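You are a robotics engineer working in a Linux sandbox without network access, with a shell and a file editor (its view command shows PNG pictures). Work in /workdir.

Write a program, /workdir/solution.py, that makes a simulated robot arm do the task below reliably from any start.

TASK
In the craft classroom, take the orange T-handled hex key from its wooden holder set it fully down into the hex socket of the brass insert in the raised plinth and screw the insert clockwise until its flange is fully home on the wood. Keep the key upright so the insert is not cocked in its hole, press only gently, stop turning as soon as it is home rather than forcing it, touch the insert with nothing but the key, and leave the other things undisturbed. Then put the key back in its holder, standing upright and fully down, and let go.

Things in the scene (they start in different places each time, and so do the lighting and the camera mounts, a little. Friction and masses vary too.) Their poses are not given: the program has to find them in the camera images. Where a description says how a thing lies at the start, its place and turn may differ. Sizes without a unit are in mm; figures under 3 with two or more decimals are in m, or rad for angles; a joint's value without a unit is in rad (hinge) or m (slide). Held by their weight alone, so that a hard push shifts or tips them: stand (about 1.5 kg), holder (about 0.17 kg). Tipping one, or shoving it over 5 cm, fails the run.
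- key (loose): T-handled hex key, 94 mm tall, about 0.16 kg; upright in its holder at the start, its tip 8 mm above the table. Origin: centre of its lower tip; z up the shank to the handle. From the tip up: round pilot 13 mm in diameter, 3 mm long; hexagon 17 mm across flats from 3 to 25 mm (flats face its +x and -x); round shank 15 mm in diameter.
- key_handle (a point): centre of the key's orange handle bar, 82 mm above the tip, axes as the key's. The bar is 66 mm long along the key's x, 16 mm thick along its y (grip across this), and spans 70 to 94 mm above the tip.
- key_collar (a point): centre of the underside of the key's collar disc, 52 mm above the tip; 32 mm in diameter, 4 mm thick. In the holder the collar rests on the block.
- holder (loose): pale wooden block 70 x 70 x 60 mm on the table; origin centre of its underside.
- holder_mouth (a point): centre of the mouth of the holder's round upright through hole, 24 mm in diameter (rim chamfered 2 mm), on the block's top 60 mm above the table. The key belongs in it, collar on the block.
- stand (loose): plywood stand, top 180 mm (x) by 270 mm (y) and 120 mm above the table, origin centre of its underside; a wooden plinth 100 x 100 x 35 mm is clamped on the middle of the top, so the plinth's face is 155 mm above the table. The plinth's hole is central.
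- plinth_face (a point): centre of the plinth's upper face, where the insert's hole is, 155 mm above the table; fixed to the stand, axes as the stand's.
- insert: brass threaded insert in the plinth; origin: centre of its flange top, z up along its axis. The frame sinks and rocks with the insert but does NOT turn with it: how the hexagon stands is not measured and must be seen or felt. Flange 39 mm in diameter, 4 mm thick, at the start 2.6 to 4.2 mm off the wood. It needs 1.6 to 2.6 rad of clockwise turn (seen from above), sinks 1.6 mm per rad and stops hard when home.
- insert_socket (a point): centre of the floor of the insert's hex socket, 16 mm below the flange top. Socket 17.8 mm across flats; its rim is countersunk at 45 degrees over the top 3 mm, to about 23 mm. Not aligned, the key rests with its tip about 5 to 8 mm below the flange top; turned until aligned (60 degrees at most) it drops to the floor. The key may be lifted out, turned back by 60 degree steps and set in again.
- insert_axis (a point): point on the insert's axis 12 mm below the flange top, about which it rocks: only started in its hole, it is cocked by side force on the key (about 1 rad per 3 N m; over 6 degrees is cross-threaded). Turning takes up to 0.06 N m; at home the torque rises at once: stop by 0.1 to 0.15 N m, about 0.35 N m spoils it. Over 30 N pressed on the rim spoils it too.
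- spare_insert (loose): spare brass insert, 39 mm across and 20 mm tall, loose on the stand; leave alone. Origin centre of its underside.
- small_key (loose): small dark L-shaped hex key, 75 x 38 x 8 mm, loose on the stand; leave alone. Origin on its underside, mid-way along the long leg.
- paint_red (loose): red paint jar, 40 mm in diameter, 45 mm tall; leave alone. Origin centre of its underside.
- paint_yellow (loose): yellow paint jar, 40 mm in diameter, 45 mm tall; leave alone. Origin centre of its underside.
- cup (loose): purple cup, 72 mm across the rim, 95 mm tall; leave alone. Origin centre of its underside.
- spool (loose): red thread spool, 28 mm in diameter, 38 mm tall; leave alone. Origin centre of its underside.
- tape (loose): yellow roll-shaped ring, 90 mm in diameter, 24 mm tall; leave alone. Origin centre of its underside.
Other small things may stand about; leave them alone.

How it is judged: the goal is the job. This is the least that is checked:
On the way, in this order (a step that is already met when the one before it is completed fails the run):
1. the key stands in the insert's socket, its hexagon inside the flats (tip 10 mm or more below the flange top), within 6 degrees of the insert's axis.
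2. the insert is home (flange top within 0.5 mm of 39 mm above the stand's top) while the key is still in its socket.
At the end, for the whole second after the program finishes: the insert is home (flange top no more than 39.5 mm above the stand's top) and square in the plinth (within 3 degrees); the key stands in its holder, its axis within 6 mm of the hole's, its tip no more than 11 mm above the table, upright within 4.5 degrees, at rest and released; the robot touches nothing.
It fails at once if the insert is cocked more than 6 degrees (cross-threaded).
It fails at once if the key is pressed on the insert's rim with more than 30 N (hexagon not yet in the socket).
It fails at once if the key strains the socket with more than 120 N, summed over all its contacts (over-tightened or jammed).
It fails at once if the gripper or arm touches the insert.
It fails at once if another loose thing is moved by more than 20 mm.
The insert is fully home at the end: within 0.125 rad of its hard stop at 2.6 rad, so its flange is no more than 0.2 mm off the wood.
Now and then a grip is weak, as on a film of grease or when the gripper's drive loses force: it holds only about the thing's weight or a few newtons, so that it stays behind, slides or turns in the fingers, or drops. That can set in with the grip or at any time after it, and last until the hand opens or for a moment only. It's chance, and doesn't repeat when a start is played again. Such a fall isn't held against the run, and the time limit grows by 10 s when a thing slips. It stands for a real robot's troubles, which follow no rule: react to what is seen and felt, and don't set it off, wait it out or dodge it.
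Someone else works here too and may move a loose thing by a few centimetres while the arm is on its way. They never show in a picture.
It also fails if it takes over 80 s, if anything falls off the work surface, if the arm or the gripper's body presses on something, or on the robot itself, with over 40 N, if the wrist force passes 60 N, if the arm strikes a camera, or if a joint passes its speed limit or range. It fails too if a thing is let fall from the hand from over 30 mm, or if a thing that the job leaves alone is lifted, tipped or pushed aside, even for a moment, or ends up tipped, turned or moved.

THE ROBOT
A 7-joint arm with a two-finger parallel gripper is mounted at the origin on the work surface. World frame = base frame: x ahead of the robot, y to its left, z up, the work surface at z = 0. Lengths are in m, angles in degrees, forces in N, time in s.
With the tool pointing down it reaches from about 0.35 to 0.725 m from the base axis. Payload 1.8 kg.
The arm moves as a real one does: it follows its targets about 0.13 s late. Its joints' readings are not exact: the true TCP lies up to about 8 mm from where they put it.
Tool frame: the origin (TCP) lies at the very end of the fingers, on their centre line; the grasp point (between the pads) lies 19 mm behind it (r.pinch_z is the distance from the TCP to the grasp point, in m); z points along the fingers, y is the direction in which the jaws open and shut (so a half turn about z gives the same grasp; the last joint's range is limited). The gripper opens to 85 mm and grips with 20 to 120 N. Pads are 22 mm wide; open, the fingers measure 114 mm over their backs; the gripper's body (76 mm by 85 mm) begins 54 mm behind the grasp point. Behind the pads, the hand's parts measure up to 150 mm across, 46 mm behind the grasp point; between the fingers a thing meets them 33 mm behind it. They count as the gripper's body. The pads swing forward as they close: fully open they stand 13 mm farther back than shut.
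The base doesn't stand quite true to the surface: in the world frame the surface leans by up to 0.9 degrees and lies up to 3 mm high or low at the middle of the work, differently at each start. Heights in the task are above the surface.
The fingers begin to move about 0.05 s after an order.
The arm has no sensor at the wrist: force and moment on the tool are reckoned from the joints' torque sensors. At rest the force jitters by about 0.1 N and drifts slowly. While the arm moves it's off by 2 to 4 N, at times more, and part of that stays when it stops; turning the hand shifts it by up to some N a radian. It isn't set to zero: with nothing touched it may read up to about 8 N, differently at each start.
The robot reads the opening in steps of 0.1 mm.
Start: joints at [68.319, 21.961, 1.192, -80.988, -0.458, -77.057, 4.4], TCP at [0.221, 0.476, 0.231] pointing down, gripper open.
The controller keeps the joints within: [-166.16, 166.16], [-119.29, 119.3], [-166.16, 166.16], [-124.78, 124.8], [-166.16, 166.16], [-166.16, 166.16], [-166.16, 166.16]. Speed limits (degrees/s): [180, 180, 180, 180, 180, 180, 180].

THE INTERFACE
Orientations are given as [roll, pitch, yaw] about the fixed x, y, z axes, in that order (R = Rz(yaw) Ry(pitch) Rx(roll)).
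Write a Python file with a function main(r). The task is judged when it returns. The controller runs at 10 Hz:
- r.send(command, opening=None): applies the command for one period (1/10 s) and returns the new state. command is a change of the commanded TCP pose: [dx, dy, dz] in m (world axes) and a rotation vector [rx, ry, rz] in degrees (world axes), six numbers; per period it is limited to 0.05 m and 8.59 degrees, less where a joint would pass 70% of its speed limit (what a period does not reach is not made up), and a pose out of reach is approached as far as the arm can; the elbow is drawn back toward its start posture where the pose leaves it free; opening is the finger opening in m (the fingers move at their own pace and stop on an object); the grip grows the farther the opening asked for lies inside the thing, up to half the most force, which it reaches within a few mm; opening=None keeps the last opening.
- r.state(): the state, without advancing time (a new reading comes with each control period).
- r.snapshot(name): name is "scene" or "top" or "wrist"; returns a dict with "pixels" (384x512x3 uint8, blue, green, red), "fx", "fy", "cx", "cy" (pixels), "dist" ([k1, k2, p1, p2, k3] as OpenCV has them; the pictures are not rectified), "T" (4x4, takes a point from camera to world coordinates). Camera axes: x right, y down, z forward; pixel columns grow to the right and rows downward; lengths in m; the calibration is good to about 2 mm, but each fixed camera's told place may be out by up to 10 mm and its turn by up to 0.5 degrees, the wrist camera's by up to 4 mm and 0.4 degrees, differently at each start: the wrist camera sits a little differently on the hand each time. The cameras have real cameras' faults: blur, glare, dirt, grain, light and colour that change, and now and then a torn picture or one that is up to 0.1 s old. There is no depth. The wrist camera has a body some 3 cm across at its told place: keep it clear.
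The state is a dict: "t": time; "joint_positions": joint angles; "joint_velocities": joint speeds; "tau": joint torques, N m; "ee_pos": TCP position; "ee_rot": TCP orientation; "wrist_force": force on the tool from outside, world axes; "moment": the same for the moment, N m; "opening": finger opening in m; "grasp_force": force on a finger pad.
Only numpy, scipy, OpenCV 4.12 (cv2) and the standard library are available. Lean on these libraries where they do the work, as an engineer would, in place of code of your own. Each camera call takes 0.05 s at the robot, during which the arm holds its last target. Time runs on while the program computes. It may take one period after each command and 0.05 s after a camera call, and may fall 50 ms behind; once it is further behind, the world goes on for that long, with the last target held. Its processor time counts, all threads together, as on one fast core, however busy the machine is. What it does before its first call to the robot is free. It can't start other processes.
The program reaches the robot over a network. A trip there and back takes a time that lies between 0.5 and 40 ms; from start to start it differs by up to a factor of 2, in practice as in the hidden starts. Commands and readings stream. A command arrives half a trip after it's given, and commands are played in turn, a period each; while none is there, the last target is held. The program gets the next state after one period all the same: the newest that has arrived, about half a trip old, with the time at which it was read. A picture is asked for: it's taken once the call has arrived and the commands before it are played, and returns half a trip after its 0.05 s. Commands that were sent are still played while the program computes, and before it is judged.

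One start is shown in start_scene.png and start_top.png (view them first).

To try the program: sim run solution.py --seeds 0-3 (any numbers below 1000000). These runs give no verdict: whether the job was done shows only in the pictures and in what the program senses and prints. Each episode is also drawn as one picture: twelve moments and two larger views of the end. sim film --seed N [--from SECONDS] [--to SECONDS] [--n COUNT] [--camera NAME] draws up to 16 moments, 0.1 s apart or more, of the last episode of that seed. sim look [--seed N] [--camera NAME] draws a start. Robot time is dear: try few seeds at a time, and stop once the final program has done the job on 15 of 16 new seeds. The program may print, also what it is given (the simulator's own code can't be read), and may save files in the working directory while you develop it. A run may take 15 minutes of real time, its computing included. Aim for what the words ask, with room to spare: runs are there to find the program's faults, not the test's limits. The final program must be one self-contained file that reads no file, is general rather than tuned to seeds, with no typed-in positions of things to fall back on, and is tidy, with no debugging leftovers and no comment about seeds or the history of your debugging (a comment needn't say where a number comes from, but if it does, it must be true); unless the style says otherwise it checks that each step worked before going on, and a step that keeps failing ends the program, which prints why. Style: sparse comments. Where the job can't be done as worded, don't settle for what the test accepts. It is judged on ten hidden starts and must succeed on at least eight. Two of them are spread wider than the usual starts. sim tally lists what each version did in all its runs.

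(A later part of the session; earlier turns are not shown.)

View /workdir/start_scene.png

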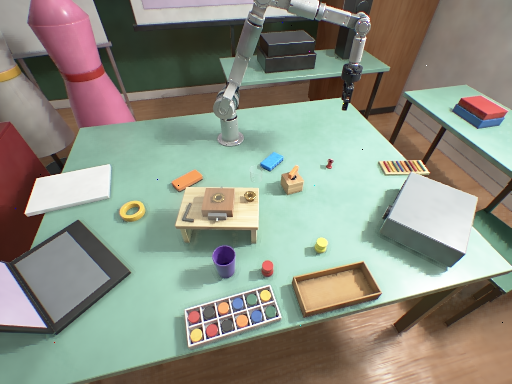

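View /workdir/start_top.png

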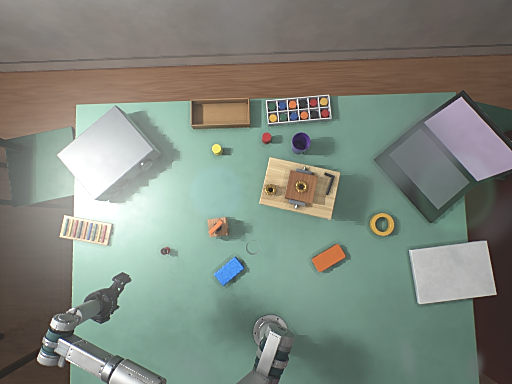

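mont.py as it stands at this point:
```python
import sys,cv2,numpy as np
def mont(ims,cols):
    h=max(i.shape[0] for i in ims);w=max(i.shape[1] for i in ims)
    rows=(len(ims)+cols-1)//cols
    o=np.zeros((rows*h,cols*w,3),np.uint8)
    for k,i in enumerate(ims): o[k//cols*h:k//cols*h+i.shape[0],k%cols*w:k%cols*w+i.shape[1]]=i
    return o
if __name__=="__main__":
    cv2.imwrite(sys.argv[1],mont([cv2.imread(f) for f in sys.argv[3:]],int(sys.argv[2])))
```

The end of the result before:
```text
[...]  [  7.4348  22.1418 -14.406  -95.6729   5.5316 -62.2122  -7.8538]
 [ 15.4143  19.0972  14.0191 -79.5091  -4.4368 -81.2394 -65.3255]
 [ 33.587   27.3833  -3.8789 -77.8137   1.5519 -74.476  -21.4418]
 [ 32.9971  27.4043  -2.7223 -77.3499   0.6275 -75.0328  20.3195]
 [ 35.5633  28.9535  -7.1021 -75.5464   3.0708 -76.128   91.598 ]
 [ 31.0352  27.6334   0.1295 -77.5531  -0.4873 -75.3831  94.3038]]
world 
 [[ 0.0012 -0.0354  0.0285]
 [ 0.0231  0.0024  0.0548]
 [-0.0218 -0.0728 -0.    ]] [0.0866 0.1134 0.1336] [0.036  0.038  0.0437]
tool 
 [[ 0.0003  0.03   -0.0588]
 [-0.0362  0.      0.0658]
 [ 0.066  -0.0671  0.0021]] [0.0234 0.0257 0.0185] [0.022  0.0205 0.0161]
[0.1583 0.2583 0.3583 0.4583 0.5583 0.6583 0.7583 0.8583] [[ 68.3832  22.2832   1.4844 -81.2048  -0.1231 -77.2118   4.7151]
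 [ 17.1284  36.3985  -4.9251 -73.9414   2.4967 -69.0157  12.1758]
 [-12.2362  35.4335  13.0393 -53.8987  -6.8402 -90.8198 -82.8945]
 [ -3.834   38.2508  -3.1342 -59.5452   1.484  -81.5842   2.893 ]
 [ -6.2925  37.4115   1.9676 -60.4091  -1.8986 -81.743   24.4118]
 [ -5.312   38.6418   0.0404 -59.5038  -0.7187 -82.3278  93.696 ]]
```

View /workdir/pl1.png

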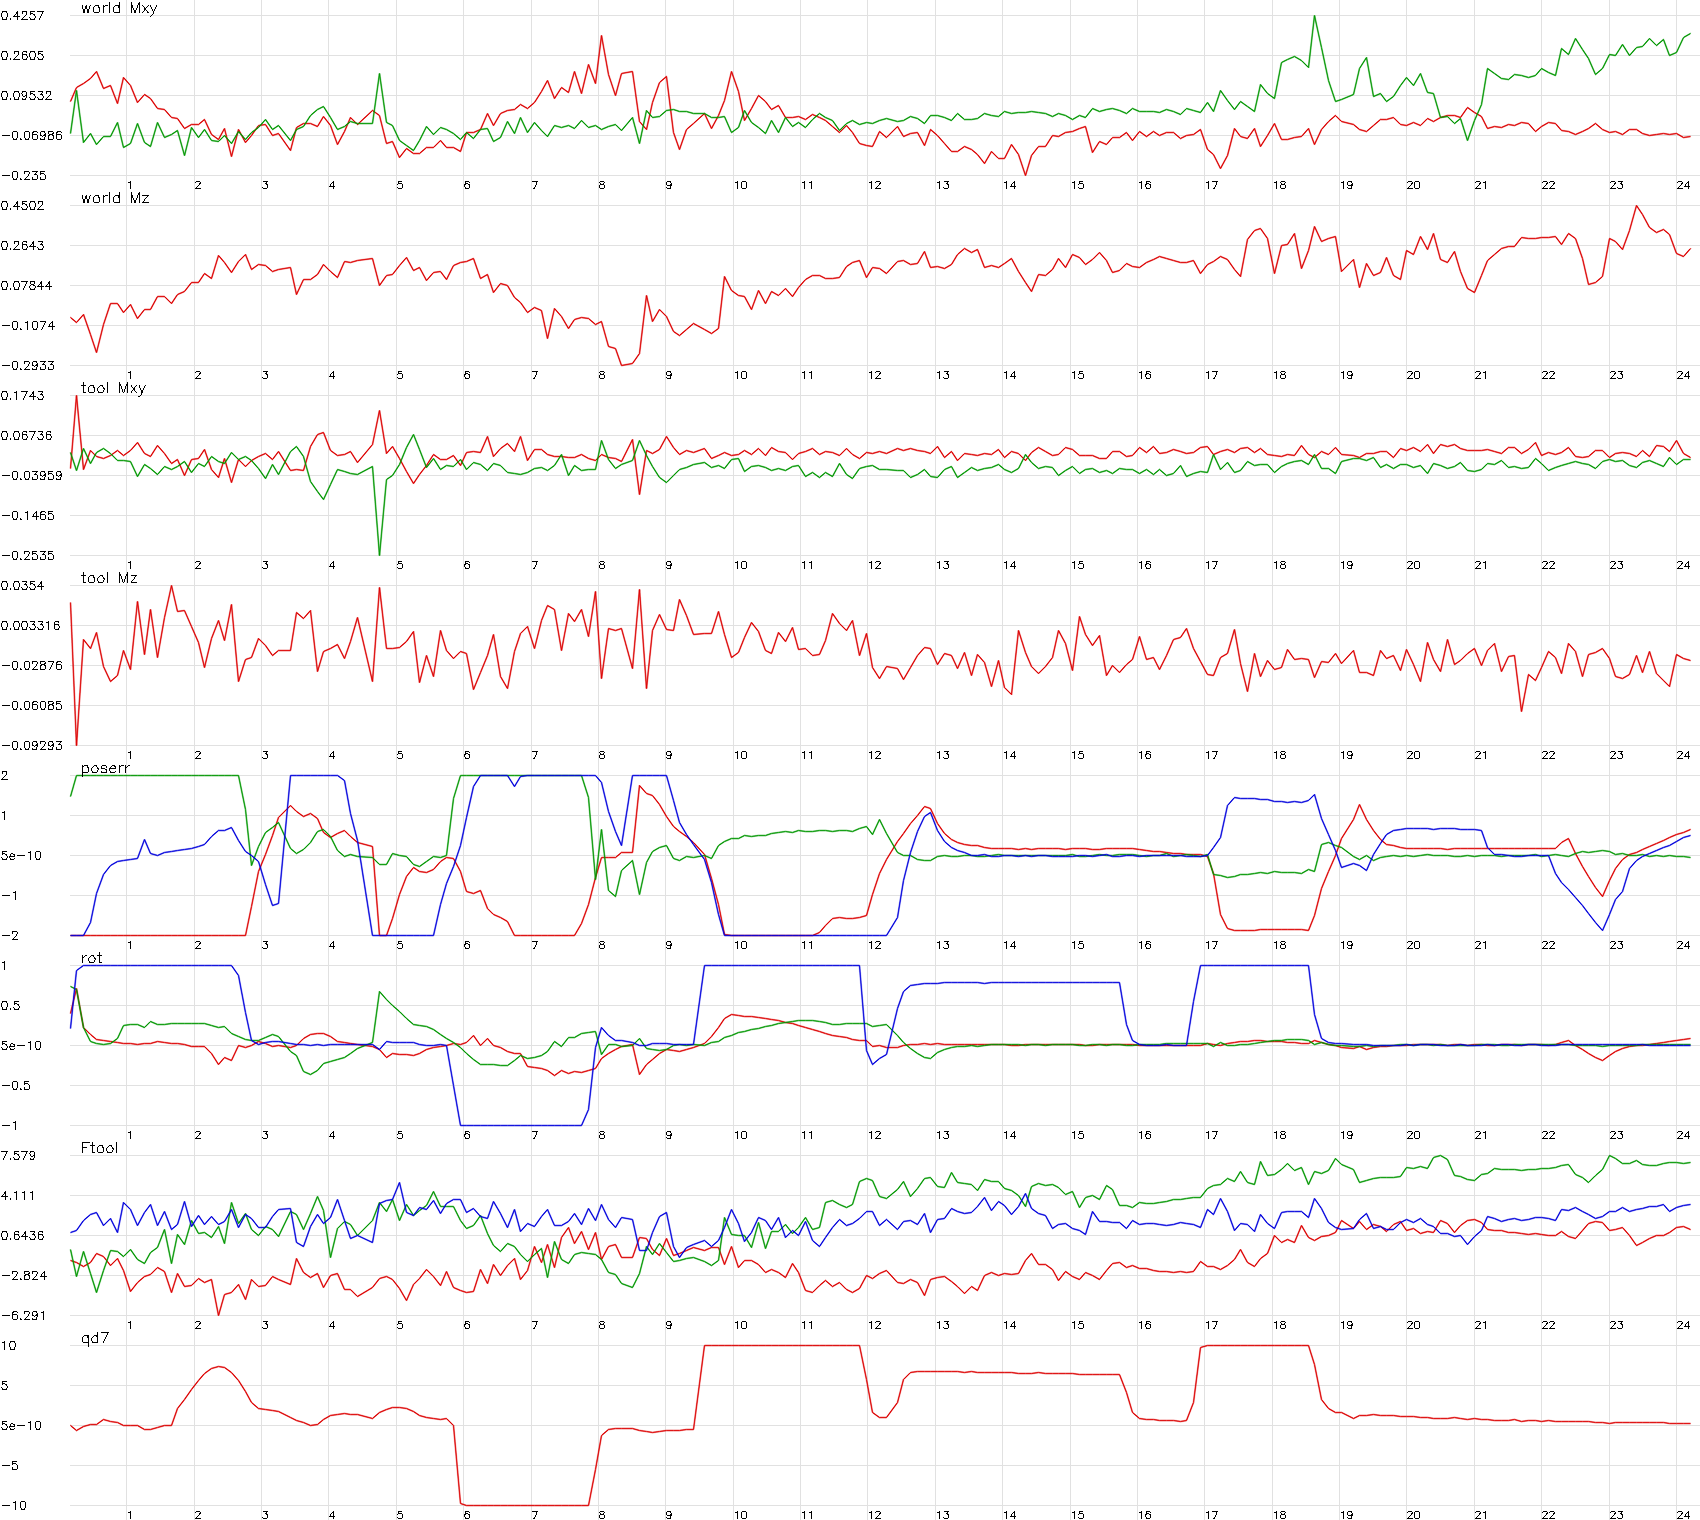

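```bash
cd /workdir; cat > vis.py <<'E'
"""Screw the brass insert home with the T-handled hex key, then put the key back in its holder."""
import cv2
import numpy as np
from scipy.ndimage import gaussian_filter1d
from scipy.optimize import least_squares, minimize
from scipy.spatial.transform import Rotation

cv2.setNumThreads(1)

MM = 0.001
DEG = np.pi / 180
UP = np.array([0.0, 0.0, 1.0])

HOLDER_TOP = 60 * MM
FLANGE_TOP = 162.4 * MM
SOCKET_DEPTH = 16 * MM
HANDLE_ABOVE_TIP = 82 * MM
COLLAR_ABOVE_TIP = 52 * MM

# Rough colours (blue, green, red); only their contrasts matter.
TABLE, PLY, BROWN, BRASS = (160, 180, 130), (160, 205, 230), (85, 115, 170), (80, 170, 200)
DARK, WOOD, ORANGE = (35, 38, 42), (120, 165, 205), (65, 120, 225)


def rot2(angle):
    return np.array([[np.cos(angle), -np.sin(angle)], [np.sin(angle), np.cos(angle)]])


def wrap(angle, period):
    return (angle + period / 2) % period - period / 2


def box(length, width, angle=0.0):
    return np.array([[1, 1], [-1, 1], [-1, -1], [1, -1]]) * [length / 2, width / 2] @ rot2(angle).T


def ring(diameter, corners=36, angle=0.0):
    a = angle + np.arange(corners) * 2 * np.pi / corners
    return diameter / 2 * np.column_stack([np.cos(a), np.sin(a)])


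def hexagon(across_flats):
    return ring(across_flats / np.cos(30 * DEG), 6, 30 * DEG)


def level(outline, *heights):
    return np.vstack([np.column_stack([outline, np.full(len(outline), z)]) for z in heights])


def place(points, pose):
    """pose is x, y, z, yaw and pitch."""
    return Rotation.from_euler("ZY", pose[3:]).apply(points) + pose[:3]


def rounded_bar(half, radius):
    signs = np.array(np.meshgrid([-1, 1], [-1, 1], [-1, 1])).reshape(3, -1).T
    bulge = np.array(np.meshgrid([0, 1], [0, 1], [0, 1])).reshape(3, -1).T[1:]
    corner = np.array(half) - radius + radius * bulge / np.linalg.norm(bulge, axis=1)[:, None]
    return (signs[:, None] * corner).reshape(-1, 3)


# The key's parts, about the centre of its handle.
HANDLE = rounded_bar((33 * MM, 8 * MM, 12 * MM), 2 * MM)
COLLAR = level(ring(32 * MM), -30 * MM, -26 * MM)


def tones(bgr):
    """Brightness, redness and yellowness, on a log scale."""
    b, g, r = np.moveaxis(np.log(np.asarray(bgr, np.float32) + 20), -1, 0)
    return np.stack([(b + g + r) / 3, r - g, (r + g) / 2 - b], -1)


def sample(image, where):
    where = where.astype(np.float32)
    return cv2.remap(image, where[..., 0], where[..., 1], cv2.INTER_LINEAR, borderMode=cv2.BORDER_REPLICATE)


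class View:
    def __init__(self, shot):
        self.tones = tones(shot["pixels"])
        self.K = np.array([[shot["fx"], 0, shot["cx"]], [0, shot["fy"], shot["cy"]], [0, 0, 1.0]])
        self.dist = np.asarray(shot["dist"], float)
        self.T = np.asarray(shot["T"], float)
        self.to_camera = np.linalg.inv(self.T)[:3]

    def project(self, points):
        local = points @ self.to_camera[:, :3].T + self.to_camera[:, 3]
        return cv2.projectPoints(local, np.zeros(3), np.zeros(3), self.K, self.dist)[0][:, 0]

    def plan(self, corner, size, step):
        """The picture laid on a level plane: pixel (col, row) lies at corner + step * (col, row)."""
        H = np.column_stack([self.to_camera[:, :2] * step, self.to_camera @ np.append(corner, 1)])
        maps = cv2.initUndistortRectifyMap(self.K, self.dist, np.linalg.inv(H), np.eye(3), size, cv2.CV_32FC2)
        return sample(self.tones, maps[0])


def sketch(half, step, ground, layers):
    n = 2 * round(half / step) + 1
    image = np.full((4 * n, 4 * n, 3), ground, np.uint8)
    for outline, colour in layers:
        cv2.fillPoly(image, [np.round((outline / step * 4 + 2 * n - 0.5) * 16).astype(np.int32)], colour, shift=4)
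    return tones(cv2.resize(image, (n, n), interpolation=cv2.INTER_AREA))


def match(view, centre, reach, step, sketches, weights, count=1):
    """The best places for the sketches on the level plane around centre, as (score, point, sketch index)."""
    half = sketches[0].shape[0] // 2
    cells = np.round(np.broadcast_to(reach, 2) / step).astype(int)
    planes = cv2.split(view.plan(centre - np.append(cells + half, 0) * step, tuple(2 * (cells + half) + 1), step))
    scores = np.array([sum(w * cv2.matchTemplate(p, t, cv2.TM_CCOEFF_NORMED)
                           for w, p, t in zip(weights, planes, cv2.split(s)) if w) for s in sketches])
    best, found = scores.max(0), []
    for _ in range(count):
        _, score, _, (col, row) = cv2.minMaxLoc(best)
        found.append((score, centre + np.append([col, row] - cells, 0) * step, scores[:, row, col].argmax()))
        cv2.circle(best, (col, row), round(0.06 / step), -1.0, -1)
    return found


def survey(view):
    """From the top camera: roughly where the insert is, how the stand is turned, and places that look like the holder."""
    ahead, reach, step = 0.50, (0.26, 0.50), 5 * MM
    angles = np.arange(0, 180, 6) * DEG
    stands = [sketch(0.15, step, TABLE, [(box(0.175, 0.262, a), PLY), (box(0.1, 0.1, a), BROWN),
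                                         (ring(39 * MM), BRASS), (ring(20 * MM), DARK)]) for a in angles]
    _, stand, k = match(view, np.array([ahead, 0, 0.14]), reach, step, stands, (0.25, 0.5, 0.25))[0]
    blocks = [sketch(0.06, step, TABLE, [(box(0.072, 0.072, a), WOOD)]) for a in np.arange(0, 90, 15) * DEG]
    found = match(view, np.array([ahead, 0, HOLDER_TOP]), reach, step, blocks, (0, 0.6, 0.4), 8)
    holders = [p for _, p, _ in found if np.any(np.abs((p - stand)[:2] @ rot2(angles[k])) > (0.105, 0.15))]
    return np.append(stand[:2], FLANGE_TOP), angles[k], holders[:3]


def silhouette(view, cloud, pose):
    """Points along the outline of a convex part: in the part's frame, in the picture, and their outward normals."""
    pixels = view.project(place(cloud, pose))
    order = cv2.convexHull(pixels.astype(np.float32), returnPoints=False)[:, 0]
    loop = np.append(order, order[0])
    sides = np.diff(pixels[loop], axis=0)
    lengths = np.linalg.norm(sides, axis=1)
    ends = np.cumsum(lengths)
    along = np.linspace(0, ends[-1], int(np.clip(ends[-1] / 3, 20, 150)), endpoint=False)
    k = np.searchsorted(ends, along, side="right")
    back = ((ends[k] - along) / lengths[k])[:, None]
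    points = cloud[loop[k]] * back + cloud[loop[k + 1]] * (1 - back)
    return points, view.project(place(points, pose)), sides[k, ::-1] * [1, -1] / lengths[k, None]


def find_edges(view, pixels, normals, reach, contrast):
    """Offset along each normal of the strongest edge, and whether there is one."""
    offsets = np.arange(-reach - 2, reach + 2.1, 0.5)
    line = pixels[:, None] + offsets[:, None] * normals[:, None]
    side = (normals[:, ::-1] * [1, -1])[:, None]
    profile = sum(sample(view.tones, line + k * side) for k in (-1, 0, 1)) / 3
    strength = contrast(-2 * gaussian_filter1d(profile, 1.6, axis=1, order=1))[:, 3:-3]
    peak = (strength * np.exp(-0.5 * (offsets[3:-3] / reach) ** 2))[:, 1:-1].argmax(1) + 1
    a, b, c = (strength[np.arange(len(peak)), peak + k] for k in (-1, 0, 1))
    shift = np.clip((c - a) / np.maximum(2 * (2 * b - a - c), 1e-6), -1, 1)
    return offsets[peak + 3] + 0.5 * shift, b > 0.02


def fit(view, parts, pose, freedom, hidden=(), reaches=(8, 4, 2.5)):
    """Move pose along the rows of freedom (each a plausible error) until the parts' outlines lie on edges.

    The parts are (points, contrast), the nearest first. Returns the pose and the share of each outline that agrees.
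    """
    start, x = np.array(pose, float), np.zeros(len(freedom))
    for reach in reaches:
        mask = np.zeros(view.tones.shape[:2], np.uint8)
        cv2.rectangle(mask, (0, 0), mask.shape[::-1], 1, 10)
        covers, rows = list(hidden), []
        for index, (cloud, contrast) in enumerate(parts):
            for cover in covers:
                cv2.fillConvexPoly(mask, cv2.convexHull(np.round(cover).astype(np.int32)), 1)
            points, pixels, normals = silhouette(view, cloud, start + x @ freedom)
            offset, found = find_edges(view, pixels, normals, reach, contrast)
            row = np.column_stack([points, pixels + offset[:, None] * normals, normals, found, np.full(len(found), index)])
            rows.append(row[sample(mask, pixels[None])[0] == 0])
            covers = [pixels + 3 * normals]
        points, edges, normals, found, part = np.split(np.vstack(rows), [3, 5, 7, 8], axis=1)
        found, part = found[:, 0] > 0, part[:, 0]
        if found.sum() < 12:
            return start, np.zeros(len(parts))

        def misses(x):
            return ((view.project(place(points, start + x @ freedom)) - edges) * normals).sum(1)

        x = least_squares(lambda x: np.append(misses(x)[found], 0.3 * x), x, loss="cauchy",
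                          f_scale=reach / 4, ftol=1e-3, max_nfev=10).x
    agrees = found & (np.abs(misses(x)) < 1.3)
    return start + x @ freedom, np.array([agrees[part == k].sum() / max((part == k).sum(), 1) for k in range(len(parts))])


# Contrasts: how well a step in tones, inside less outside, suits an outline.
def more_orange(step):
    return step @ (0, 1.0, 0.6)


def darker(step):
    return step @ (-0.5, 0, 0)


def more_brassy(step):
    return step @ (0.1, -1.0, 0.7)


def any_step(step):
    return np.linalg.norm(step * (0.4, 1.0, 0.7), axis=-1)


UPRIGHT = np.diag([5 * MM, 5 * MM, 5 * MM, 5 * DEG, 0])[:4]


def see_key(view, guess, reach, hidden=()):
    """Pose of the handle of the key that stands near guess, or None."""
    step = 1.5 * MM
    angles = np.arange(0, 180, 7.5) * DEG
    bars = [sketch(42 * MM, step, WOOD, [(box(68 * MM, 20 * MM, a), ORANGE)]) for a in angles]
    _, centre, k = match(view, guess, reach, step, bars, (0, 0.5, 0.5))[0]
    pose, agree = fit(view, [(HANDLE, more_orange)], [*centre, angles[k], 0], UPRIGHT, hidden, (14, 8, 4, 2.5))
    return pose, agree


def see_insert(view, guess, reach, stand_yaw, hidden=()):
    """Pose of the flange top near guess, its yaw that of a flat of the socket, or None."""
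    step = 1.5 * MM
    insert = sketch(30 * MM, step, BROWN, [(ring(39 * MM), BRASS), (ring(20 * MM), DARK)])
    score, centre, _ = match(view, guess, reach, step, [insert], (0.35, 0.35, 0.3))[0]
    pose, agree = fit(view, [(level(ring(38.5 * MM), 0), more_brassy)], [*centre, 0, 0], UPRIGHT[:3], hidden)
    face, face_agree = fit(view, [(level(box(0.1, 0.1), -7.4 * MM), any_step)], [*pose[:3], stand_yaw, 0], UPRIGHT, hidden)
    return pose, agree, face, face_agree, score


def see_hexagon(view, centre):
    """Centre and yaw at which the socket's three hexagonal edges lie best on the picture's, and how clear that is."""
    share = np.linspace(0.12, 0.88, 7)[:, None, None]
    inner, outer = [], []
    for across, z in ((23.6 * MM, 0), (17.8 * MM, -3 * MM), (17.8 * MM, -SOCKET_DEPTH)):
        for edges, grow in ((inner, -1.2 * MM), (outer, 1.2 * MM)):
            corners = level(hexagon(across + grow), z)
            edges.append((corners * share + np.roll(corners, 1, 0) * (1 - share)).transpose(1, 0, 2))
    points = np.array([inner, outer])

    def weakness(x):
        pose = np.array([*(centre[:2] + x[:2] * MM), centre[2], x[2] * 5 * DEG, 0])
        seen = sample(view.tones, view.project(place(points.reshape(-1, 3), pose))[None]).reshape(points.shape)
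        return -np.sqrt(any_step((seen[0] - seen[1]).mean(2))).mean()

    sweep = np.array([weakness(np.array([0, 0, k])) for k in range(12)])
    x = np.array([0.0, 0.0, sweep.argmin()])
    best = minimize(weakness, x, method="Nelder-Mead",
                    options={"initial_simplex": np.vstack([x, x + 0.6 * np.eye(3)]), "xatol": 0.05, "fatol": 1e-3})
    return best.x[:2], best.x[2] * 5 * DEG, best.fun / sweep.max(), sweep
E
cat > t4.py <<'E'
from vis import *
import pickle,glob,time
from mont import mont
np.set_printoptions(precision=2,suppress=True,linewidth=200)
def crop(v,pix,c,items,h=80,k=3):
    c=np.round(v.project(c[None])[0]).astype(int);o=c-h
    im=cv2.warpAffine(pix,np.array([[k,0,-o[0]*k],[0,k,-o[1]*k]],float),(2*h*k,2*h*k),flags=cv2.INTER_CUBIC)
    for cl,p in items:
        for q in silhouette(v,cl,p)[1]: cv2.circle(im,tuple(np.round((q-o)*k).astype(int)),1,(255,0,0),-1)
    return im
U=np.array([1e3,1e3,1e3,1/DEG,1/DEG])
if __name__=="__main__":
  ims=[]
  for f in glob.glob('d/p1_*'):
    d=pickle.load(open(f,'rb'))
    for s in d['shots'][:6]:
        t=time.process_time();v=View(s)
        if s['lab']=='key':
            p,a=see_key(v,np.append(d['hold'],.09),.06);print('key',p*U,a,time.process_time()-t)
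            ims.append(crop(v,s['pixels'],p[:3],[(HANDLE,p),(COLLAR,p)]))
        else:
            p,a,fp,fa,sc=see_insert(v,np.append(d['stand'],FLANGE_TOP),.05,(-15 if '22d4' in f else 8)*DEG)
            dx,yaw,q,sw=see_hexagon(v,p[:3]);print('ins',p*U,a,fp*U,fa,sc,dx,yaw/DEG,q,time.process_time()-t)
            hp=p.copy();hp[:2]+=dx*MM;hp[3]=yaw
            ims.append(crop(v,s['pixels'],p[:3],[(level(ring(.0385),0),p),(level(box(.1,.1),-.0074),fp),(level(hexagon(.0236),0),hp)]))
  cv2.imwrite('m.png',mont(ims,4))
E
python3 t4.py
```

View /workdir/m.png

```text
key [451.47 -64.81  89.27  95.42   0.  ] [0.91] 0.04431782000000006
key [450.52 -72.32  86.28  95.16   0.  ] [0.7] 0.03640840999999995
key [450.38 -72.28  86.    95.26   0.  ] [0.72] 0.03651007000000006
ins [478.54 256.45 182.67   0.     0.  ] [0.96] [478.85 251.28 166.4  -16.     0.  ] [0.96] 0.8020663857460022 [ 0.23 -0.45] 41.94979971116414 1.1749578585050395 0.02551481
ins [478.78 256.57 178.21   0.     0.  ] [0.82] [479.13 251.28 165.86 -16.04   0.  ] [0.91] 0.6879358291625977 [ 0.   -0.36] 39.66138527340392 1.2458020458187837 0.02519114
ins [483.31 252.22 177.37   0.     0.  ] [0.7] [477.19 249.91 165.72 -16.1    0.  ] [0.87] 0.4300011098384857 [-0.87  0.81] 11.276962294253156 1.3168220475614005 0.027576449999999975
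key [580.71 108.72  82.5   98.25   0.  ] [1.] 0.03402148000000005
key [576.91 107.21  76.02  98.36   0.  ] [0.82] 0.034597659999999975
key [577.02 107.22  76.28  98.31   0.  ] [0.81] 0.034735669999999885
ins [618.06 -94.41 175.17   0.     0.  ] [0.98] [615.61 -99.35 159.28  10.15   0.  ] [0.9] 0.7221900224685669 [-1.2   0.14] 27.78406196274538 1.144422069282815 0.025380189999999914
ins [618.06 -94.55 171.73   0.     0.  ] [0.79] [615.49 -99.69 159.64  10.04   0.  ] [0.83] 0.540509045124054 [ 0.01 -1.12] 26.65201805051477 1.2005260714179757 0.029028959999999993
ins [ 619.89 -103.76  170.82    0.      0.  ] [0.68] [ 614.12 -102.55  159.24    9.89    0.  ] [0.85] 0.42258360981941223 [-0.96  0.41] 22.12742138679317 1.1361918512499807 0.026439220000000097
```

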